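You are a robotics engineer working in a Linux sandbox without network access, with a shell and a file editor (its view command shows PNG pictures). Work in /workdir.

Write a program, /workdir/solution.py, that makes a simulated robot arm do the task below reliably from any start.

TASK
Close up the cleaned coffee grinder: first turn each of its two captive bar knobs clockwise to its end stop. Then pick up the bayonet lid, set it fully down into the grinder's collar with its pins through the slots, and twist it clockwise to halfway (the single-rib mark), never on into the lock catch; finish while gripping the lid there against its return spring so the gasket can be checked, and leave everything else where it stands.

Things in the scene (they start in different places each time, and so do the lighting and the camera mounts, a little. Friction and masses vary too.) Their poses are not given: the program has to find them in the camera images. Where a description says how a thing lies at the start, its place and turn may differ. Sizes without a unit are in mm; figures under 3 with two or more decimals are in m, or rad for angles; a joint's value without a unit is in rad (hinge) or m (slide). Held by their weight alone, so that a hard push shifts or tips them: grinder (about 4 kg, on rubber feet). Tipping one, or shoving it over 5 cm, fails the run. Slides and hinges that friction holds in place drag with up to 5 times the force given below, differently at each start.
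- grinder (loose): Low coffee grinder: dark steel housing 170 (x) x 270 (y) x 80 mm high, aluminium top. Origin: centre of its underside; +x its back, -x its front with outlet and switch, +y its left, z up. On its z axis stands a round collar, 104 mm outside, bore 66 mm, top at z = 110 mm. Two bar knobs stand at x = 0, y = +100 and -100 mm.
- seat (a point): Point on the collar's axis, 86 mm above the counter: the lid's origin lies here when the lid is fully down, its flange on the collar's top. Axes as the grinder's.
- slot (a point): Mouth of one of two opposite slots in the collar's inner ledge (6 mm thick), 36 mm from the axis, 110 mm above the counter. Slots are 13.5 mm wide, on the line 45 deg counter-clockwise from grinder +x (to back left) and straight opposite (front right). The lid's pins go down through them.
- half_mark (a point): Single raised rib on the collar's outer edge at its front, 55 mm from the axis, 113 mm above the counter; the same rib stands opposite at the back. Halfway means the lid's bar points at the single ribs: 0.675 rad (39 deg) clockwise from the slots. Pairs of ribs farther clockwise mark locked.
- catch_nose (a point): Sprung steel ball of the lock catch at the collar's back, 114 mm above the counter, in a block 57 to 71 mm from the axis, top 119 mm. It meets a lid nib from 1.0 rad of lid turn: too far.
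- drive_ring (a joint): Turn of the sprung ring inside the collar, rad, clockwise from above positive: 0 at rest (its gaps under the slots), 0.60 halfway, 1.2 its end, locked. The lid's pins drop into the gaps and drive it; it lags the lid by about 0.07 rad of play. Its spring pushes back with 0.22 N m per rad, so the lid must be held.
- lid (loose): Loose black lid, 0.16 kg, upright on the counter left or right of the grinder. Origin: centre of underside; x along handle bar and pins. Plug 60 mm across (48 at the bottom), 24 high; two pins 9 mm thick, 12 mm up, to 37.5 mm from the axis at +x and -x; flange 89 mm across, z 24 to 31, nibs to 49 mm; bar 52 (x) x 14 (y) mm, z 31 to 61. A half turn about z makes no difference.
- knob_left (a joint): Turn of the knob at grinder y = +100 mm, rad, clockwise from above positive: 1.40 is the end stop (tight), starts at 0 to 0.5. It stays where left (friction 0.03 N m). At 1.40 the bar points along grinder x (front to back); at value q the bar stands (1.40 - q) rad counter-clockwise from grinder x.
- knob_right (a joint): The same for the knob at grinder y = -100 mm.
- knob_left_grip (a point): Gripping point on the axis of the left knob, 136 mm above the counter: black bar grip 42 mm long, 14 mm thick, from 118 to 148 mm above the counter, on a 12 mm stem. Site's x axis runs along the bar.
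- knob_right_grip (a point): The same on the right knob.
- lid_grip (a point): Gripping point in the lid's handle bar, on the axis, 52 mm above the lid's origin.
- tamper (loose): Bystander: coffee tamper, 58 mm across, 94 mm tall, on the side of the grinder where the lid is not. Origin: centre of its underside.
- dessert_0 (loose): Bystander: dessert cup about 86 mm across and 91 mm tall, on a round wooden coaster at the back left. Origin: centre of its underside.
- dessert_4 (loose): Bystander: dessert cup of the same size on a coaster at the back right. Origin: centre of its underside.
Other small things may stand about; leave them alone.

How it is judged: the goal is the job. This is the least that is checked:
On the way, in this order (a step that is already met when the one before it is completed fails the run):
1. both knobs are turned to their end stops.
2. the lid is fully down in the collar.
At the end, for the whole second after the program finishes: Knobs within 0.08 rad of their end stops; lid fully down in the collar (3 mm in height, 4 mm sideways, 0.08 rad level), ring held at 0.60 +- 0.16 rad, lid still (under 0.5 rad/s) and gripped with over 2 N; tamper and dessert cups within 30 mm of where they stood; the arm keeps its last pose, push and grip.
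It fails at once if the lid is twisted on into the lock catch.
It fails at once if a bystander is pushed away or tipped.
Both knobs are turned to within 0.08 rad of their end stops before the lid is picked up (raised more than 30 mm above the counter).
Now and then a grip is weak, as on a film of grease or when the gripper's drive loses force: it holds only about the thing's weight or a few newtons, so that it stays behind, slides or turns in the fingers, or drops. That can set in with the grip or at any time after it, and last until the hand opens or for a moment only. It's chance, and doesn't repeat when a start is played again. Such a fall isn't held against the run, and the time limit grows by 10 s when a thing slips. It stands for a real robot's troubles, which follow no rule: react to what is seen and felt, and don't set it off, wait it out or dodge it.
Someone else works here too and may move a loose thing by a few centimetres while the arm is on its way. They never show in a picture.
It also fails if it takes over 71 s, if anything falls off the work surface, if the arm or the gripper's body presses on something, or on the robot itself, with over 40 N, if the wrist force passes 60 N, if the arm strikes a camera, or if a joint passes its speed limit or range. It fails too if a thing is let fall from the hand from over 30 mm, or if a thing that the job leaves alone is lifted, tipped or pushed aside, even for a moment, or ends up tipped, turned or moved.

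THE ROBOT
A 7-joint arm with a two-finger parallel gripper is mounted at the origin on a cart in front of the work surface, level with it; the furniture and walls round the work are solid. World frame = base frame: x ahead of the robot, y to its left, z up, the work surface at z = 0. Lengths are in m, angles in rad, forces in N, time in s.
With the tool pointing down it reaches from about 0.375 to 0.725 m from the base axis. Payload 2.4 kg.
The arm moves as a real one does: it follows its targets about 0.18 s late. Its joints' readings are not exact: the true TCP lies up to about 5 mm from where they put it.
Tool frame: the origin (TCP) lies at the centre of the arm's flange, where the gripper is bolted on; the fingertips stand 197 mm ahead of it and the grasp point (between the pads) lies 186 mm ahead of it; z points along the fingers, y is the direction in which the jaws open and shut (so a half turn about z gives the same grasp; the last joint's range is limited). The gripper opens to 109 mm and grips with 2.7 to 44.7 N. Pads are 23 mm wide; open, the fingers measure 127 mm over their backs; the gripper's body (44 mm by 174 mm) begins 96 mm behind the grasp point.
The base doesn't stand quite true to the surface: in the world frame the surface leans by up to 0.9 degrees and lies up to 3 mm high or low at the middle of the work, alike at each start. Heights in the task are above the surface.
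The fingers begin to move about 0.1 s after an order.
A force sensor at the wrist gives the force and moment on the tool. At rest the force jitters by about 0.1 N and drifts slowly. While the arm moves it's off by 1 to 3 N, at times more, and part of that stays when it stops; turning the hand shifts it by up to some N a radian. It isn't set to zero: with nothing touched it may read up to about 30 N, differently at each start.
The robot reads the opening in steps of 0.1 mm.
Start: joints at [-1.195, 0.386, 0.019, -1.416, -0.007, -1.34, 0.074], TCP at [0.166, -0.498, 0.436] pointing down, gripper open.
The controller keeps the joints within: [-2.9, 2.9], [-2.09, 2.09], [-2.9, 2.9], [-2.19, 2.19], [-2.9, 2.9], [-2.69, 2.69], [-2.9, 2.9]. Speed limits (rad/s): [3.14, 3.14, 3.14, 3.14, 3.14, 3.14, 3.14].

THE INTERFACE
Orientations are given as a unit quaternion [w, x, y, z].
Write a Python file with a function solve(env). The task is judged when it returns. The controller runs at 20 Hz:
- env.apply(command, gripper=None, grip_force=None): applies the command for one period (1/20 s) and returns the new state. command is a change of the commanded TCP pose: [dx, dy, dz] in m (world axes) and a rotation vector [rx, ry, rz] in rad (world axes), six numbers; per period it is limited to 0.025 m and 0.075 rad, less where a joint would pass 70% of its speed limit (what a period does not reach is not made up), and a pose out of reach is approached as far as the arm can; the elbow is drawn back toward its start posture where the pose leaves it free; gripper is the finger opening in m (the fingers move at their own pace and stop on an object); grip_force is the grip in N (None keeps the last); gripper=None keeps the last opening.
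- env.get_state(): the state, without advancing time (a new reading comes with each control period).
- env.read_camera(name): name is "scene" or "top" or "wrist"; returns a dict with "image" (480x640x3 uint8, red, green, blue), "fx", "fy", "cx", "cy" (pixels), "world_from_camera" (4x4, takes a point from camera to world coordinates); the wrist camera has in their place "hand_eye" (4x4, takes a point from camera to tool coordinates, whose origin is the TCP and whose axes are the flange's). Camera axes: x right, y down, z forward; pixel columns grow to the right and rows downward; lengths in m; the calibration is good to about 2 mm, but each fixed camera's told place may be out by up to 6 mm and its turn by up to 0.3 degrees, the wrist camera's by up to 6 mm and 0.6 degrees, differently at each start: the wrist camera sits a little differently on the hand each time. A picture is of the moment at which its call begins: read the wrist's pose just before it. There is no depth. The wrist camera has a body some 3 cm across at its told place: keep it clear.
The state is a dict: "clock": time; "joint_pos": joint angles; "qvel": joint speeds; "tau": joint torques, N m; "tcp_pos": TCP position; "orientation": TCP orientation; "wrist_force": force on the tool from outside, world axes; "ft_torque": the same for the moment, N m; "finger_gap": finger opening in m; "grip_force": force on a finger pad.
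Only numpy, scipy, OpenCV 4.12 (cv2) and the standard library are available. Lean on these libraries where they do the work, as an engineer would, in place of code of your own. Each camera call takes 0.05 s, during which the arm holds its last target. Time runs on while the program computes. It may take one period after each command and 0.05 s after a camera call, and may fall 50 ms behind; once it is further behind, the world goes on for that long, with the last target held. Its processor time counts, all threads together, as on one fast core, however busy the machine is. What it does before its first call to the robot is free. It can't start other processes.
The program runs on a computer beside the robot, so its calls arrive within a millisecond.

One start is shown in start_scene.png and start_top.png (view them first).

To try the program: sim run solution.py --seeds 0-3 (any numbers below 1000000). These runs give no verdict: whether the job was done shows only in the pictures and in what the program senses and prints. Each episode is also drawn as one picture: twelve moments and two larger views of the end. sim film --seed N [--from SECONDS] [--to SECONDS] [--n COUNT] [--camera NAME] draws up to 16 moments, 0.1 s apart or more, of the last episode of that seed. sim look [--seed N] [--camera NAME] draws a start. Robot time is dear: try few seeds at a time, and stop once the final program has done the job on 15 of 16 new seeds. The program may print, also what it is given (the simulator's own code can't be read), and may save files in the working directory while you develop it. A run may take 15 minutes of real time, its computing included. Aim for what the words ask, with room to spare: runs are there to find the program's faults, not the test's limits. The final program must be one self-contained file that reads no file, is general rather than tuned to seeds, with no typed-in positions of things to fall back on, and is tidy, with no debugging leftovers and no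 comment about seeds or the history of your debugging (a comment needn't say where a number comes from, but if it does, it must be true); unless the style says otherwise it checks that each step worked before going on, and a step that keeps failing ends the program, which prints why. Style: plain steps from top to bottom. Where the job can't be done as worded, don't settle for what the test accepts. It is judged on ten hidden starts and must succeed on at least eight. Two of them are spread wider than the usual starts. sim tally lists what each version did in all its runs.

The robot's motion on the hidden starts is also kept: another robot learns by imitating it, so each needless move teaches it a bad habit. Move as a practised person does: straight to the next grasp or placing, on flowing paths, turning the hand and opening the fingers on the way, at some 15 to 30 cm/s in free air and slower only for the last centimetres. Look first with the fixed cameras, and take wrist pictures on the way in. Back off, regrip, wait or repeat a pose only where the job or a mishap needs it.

View /workdir/start_scene.png

View /workdir/start_top.png

```bash
cd /workdir; ls -la; sim --help; sim run --help; sim look --help; sim film --help; nproc; python3 -c "import cv2,scipy,numpy;print(cv2.__version__,scipy.__version__,numpy.__version__)"; python3 -c "import matplotlib"
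```

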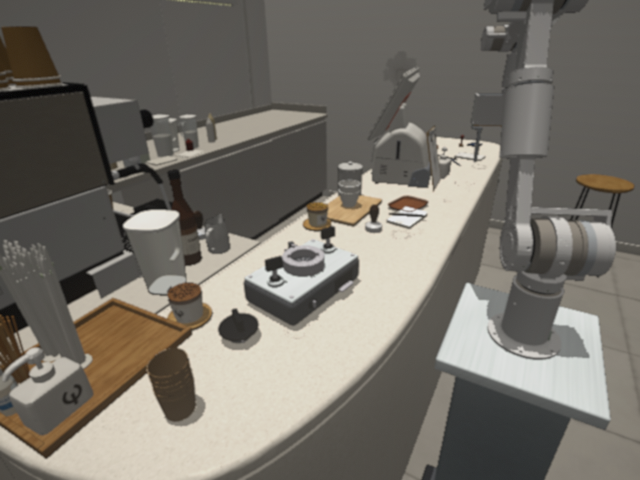

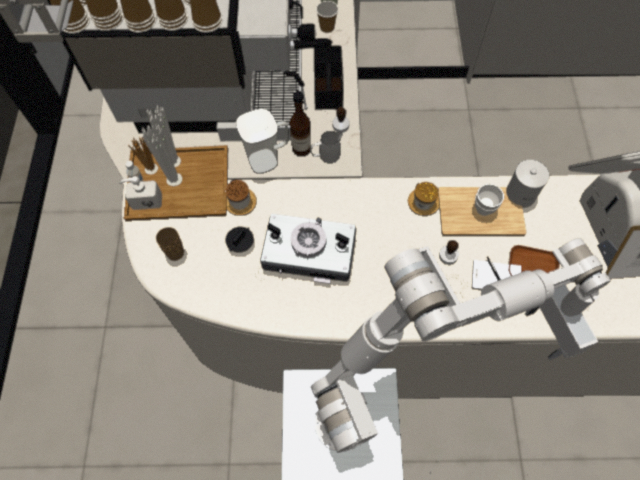

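```text
total 812
drwxr-xr-x  3 agent agent   4096 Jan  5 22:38 .
drwxr-xr-x 23 root  root    4096 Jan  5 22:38 ..
drwxr-xr-x  2 agent agent   4096 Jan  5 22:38 pics
-rw-r--r--  1 agent agent 350972 Jan  1  1970 start_scene.png
-rw-r--r--  1 agent agent 465806 Jan  1  1970 start_top.png
usage: sim [-h] {run,look,film,tally} ...

positional arguments:
  {run,look,film,tally}

options:
  -h, --help            show this help message and exit
usage: sim run [-h] [--seeds SEEDS] [--film] program

positional arguments:
  program

options:
  -h, --help     show this help message and exit
  --seeds SEEDS
  --film
usage: sim look [-h] [--seed SEED] [--camera CAMERA]

options:
  -h, --help       show this help message and exit
  --seed SEED
  --camera CAMERA
usage: sim film [-h] [--seed SEED] [--from START] [--to STOP] [--n N]
                [--camera CAMERA]

options:
  -h, --help       show this help message and exit
  --seed SEED
  --from START
  --to STOP
  --n N
  --camera CAMERA
4
4.12.0 1.16.1 2.3.5
Traceback (most recent call last):
  File "<string>", line 1, in <module>
    import matplotlib
ModuleNotFoundError: No module named 'matplotlib'
```

```bash
cd /workdir; mkdir -p dev data; cat > dev/cap.py <<'E'
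import numpy as np, pickle, time
def solve(env):
    s=env.get_state()
    d={n:env.read_camera(n) for n in ("scene","top","wrist")}
    d['s']=s
    import os
    k=len(os.listdir('/workdir/data'))
    name='/workdir/data/cap_%d.pkl'%(int(d['top']['image'].sum()))
    pickle.dump(d,open(name,'wb'))
    print(name)
    np.set_printoptions(precision=4,suppress=True)
    print(s)
    for n in ("scene","top","wrist"):
        print(n,{k:v for k,v in d[n].items() if k!='image'})
E
sim run dev/cap.py --seeds 0-1; ls pics data; sim look --seed 2 --camera top; sim look --seed 2 --camera wrist
```

```text
seed 0: ran (1.45 s)
  peaks (forces smoothed over 0.04 s; joint_speed as a share of its limit): {'wrist_N': 0.01, 'joint_speed': 0.0}
  printed:
    /workdir/data/cap_128012692.pkl
    {'clock': 0.0, 'joint_pos': array([-1.1939,  0.3857,  0.0219, -1.4193, -0.0055, -1.3417,  0.0758]), 'qvel': array([-0.0007, -0.0005, -0.0002,  0.0001,  0.    ,  0.0015,  0.0003]), 'tau': array([ -0.1526, -23.8275,  -1.0464,   8.5178,  -0.3799,   0.006 ,
             0.0317]), 'tcp_pos': array([ 0.1671, -0.4969,  0.4347]), 'orientation': array([-0.0026,  0.8115, -0.5843, -0.0014]), 'wrist_force': array([  6.0531,  11.6967, -19.5961]), 'ft_torque': array([ 0.3877, -0.0185,  0.1071]), 'grip_force': 0.0, 'finger_gap': 0.108875}
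    scene {'fx': 381.0029510081818, 'fy': 381.0029510081818, 'cx': 320.12518588508794, 'cy': 240.72741511528582, 'world_from_camera': array([[-0.8811, -0.2095,  0.424 ,  0.0706],
           [-0.4723,  0.4358, -0.7662,  0.7663],
           [-0.0243, -0.8753, -0.4829,  0.5783],
           [ 0.    ,  0.    ,  0.    ,  1.    ]])}
    top {'fx': 596.3347605327333, 'fy': 596.3347605327333, 'cx': 324.4273916015952, 'cy': 241.3537777064189, 'world_from_camera': array([[-0.0058, -0.891 ,  0.4539, -0.2698],
           [-1.    ,  0.0069,  0.0007,  0.0377],
           [-0.0037, -0.4539, -0.891 ,  1.6611],
           [ 0.    ,  0.    ,  0.    ,  1.    ]])}
    wrist {'fx': 473.8750006860744, 'fy': 473.8750006860744, 'cx': 316.67573580926734, 'cy': 240.10145334440378, 'hand_eye': array([[ 0.0001, -0.9751, -0.2219,  0.0643],
           [ 1.    ,  0.0002, -0.0004, -0.0029],
           [ 0.0004, -0.2219,  0.9751,  0.0198],
           [ 0.    ,  0.    ,  0.    ,  1.    ]])}
seed 1: ran (1.45 s)
  peaks (forces smoothed over 0.04 s; joint_speed as a share of its limit): {'wrist_N': 0.01, 'joint_speed': 0.0}
  printed:
    /workdir/data/cap_123612854.pkl
    {'clock': 0.0, 'joint_pos': array([-1.1939,  0.3857,  0.0219, -1.4193, -0.0055, -1.3417,  0.0758]), 'qvel': array([-0.0006, -0.0002,  0.0009,  0.0006,  0.0001,  0.0011,  0.0005]), 'tau': array([ -0.1491, -23.8019,  -1.0341,   8.5483,  -0.3571,   0.0158,
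             0.0313]), 'tcp_pos': array([ 0.1671, -0.4969,  0.4347]), 'orientation': array([-0.0026,  0.8115, -0.5843, -0.0014]), 'wrist_force': array([  1.7592, -11.1062,  -5.0519]), 'ft_torque': array([ 0.0301, -0.0126,  0.0246]), 'grip_force': 0.0, 'finger_gap': 0.108875}
    scene {'fx': 381.0029510081818, 'fy': 381.0029510081818, 'cx': 320.12518588508794, 'cy': 240.72741511528582, 'world_from_camera': array([[-0.859 , -0.245 ,  0.4495,  0.0868],
           [-0.512 ,  0.4225, -0.748 ,  0.7846],
           [-0.0066, -0.8726, -0.4883,  0.581 ],
           [ 0.    ,  0.    ,  0.    ,  1.    ]])}
    top {'fx': 596.3347605327333, 'fy': 596.3347605327333, 'cx': 324.4273916015952, 'cy': 241.3537777064189, 'world_from_camera': array([[-0.0405, -0.8979,  0.4384, -0.27  ],
           [-0.999 ,  0.0444, -0.0013,  0.027 ],
           [-0.0183, -0.438 , -0.8988,  1.6566],
           [ 0.    ,  0.    ,  0.    ,  1.    ]])}
    wrist {'fx': 473.8750006860744, 'fy': 473.8750006860744, 'cx': 316.67573580926734, 'cy': 240.10145334440378, 'hand_eye': array([[ 0.0001, -0.9751, -0.2219,  0.0643],
           [ 1.    ,  0.0002, -0.0004, -0.0029],
           [ 0.0004, -0.2219,  0.9751,  0.0198],
           [ 0.    ,  0.    ,  0.    ,  1.    ]])}
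2 run
data:
cap_123612854.pkl
cap_128012692.pkl

pics:
picture: /workdir/pics/look_1.png
picture: /workdir/pics/look_2.png
```

View /workdir/pics/look_1.png

View /workdir/pics/look_2.png

```bash
cd /workdir; for s in 3 4 5 6 7 8 9 10 11 12 13 14; do sim look --seed $s --camera top; done; python3 -c "
import cv2,numpy as np
ims=[cv2.imread(f'pics/look_{i}.png') for i in range(3,15)]
print(ims[0].shape)
c=[cv2.resize(i[150:350,170:490],None,fx=1.6,fy=1.6,interpolation=cv2.INTER_CUBIC) for i in ims]
cv2.imwrite('pics/m.png',np.vstack([np.hstack(c[i:i+3]) for i in range(0,12,3)]))"
```

View /workdir/pics/m.png

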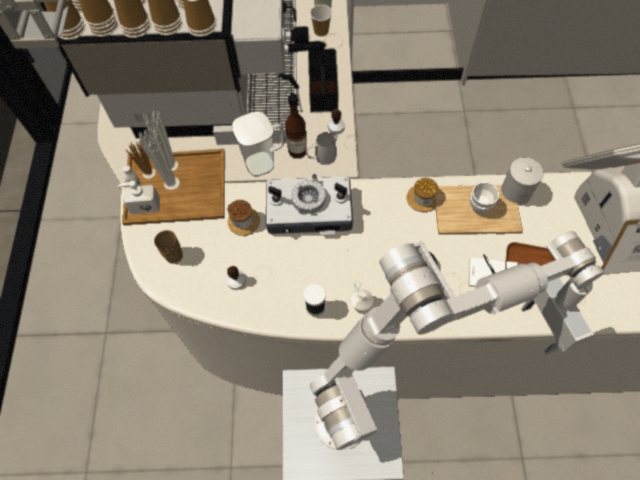

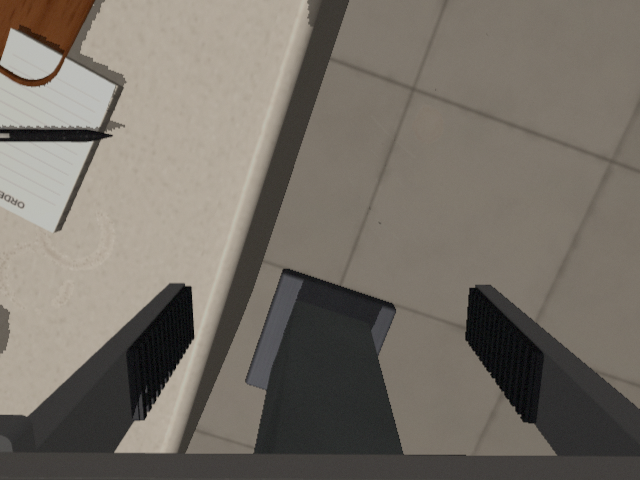

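```text
picture: /workdir/pics/look_3.png
picture: /workdir/pics/look_4.png
picture: /workdir/pics/look_5.png
picture: /workdir/pics/look_6.png
picture: /workdir/pics/look_7.png
picture: /workdir/pics/look_8.png
picture: /workdir/pics/look_9.png
picture: /workdir/pics/look_10.png
picture: /workdir/pics/look_11.png
picture: /workdir/pics/look_12.png
picture: /workdir/pics/look_13.png
picture: /workdir/pics/look_14.png
(480, 640, 3)
```

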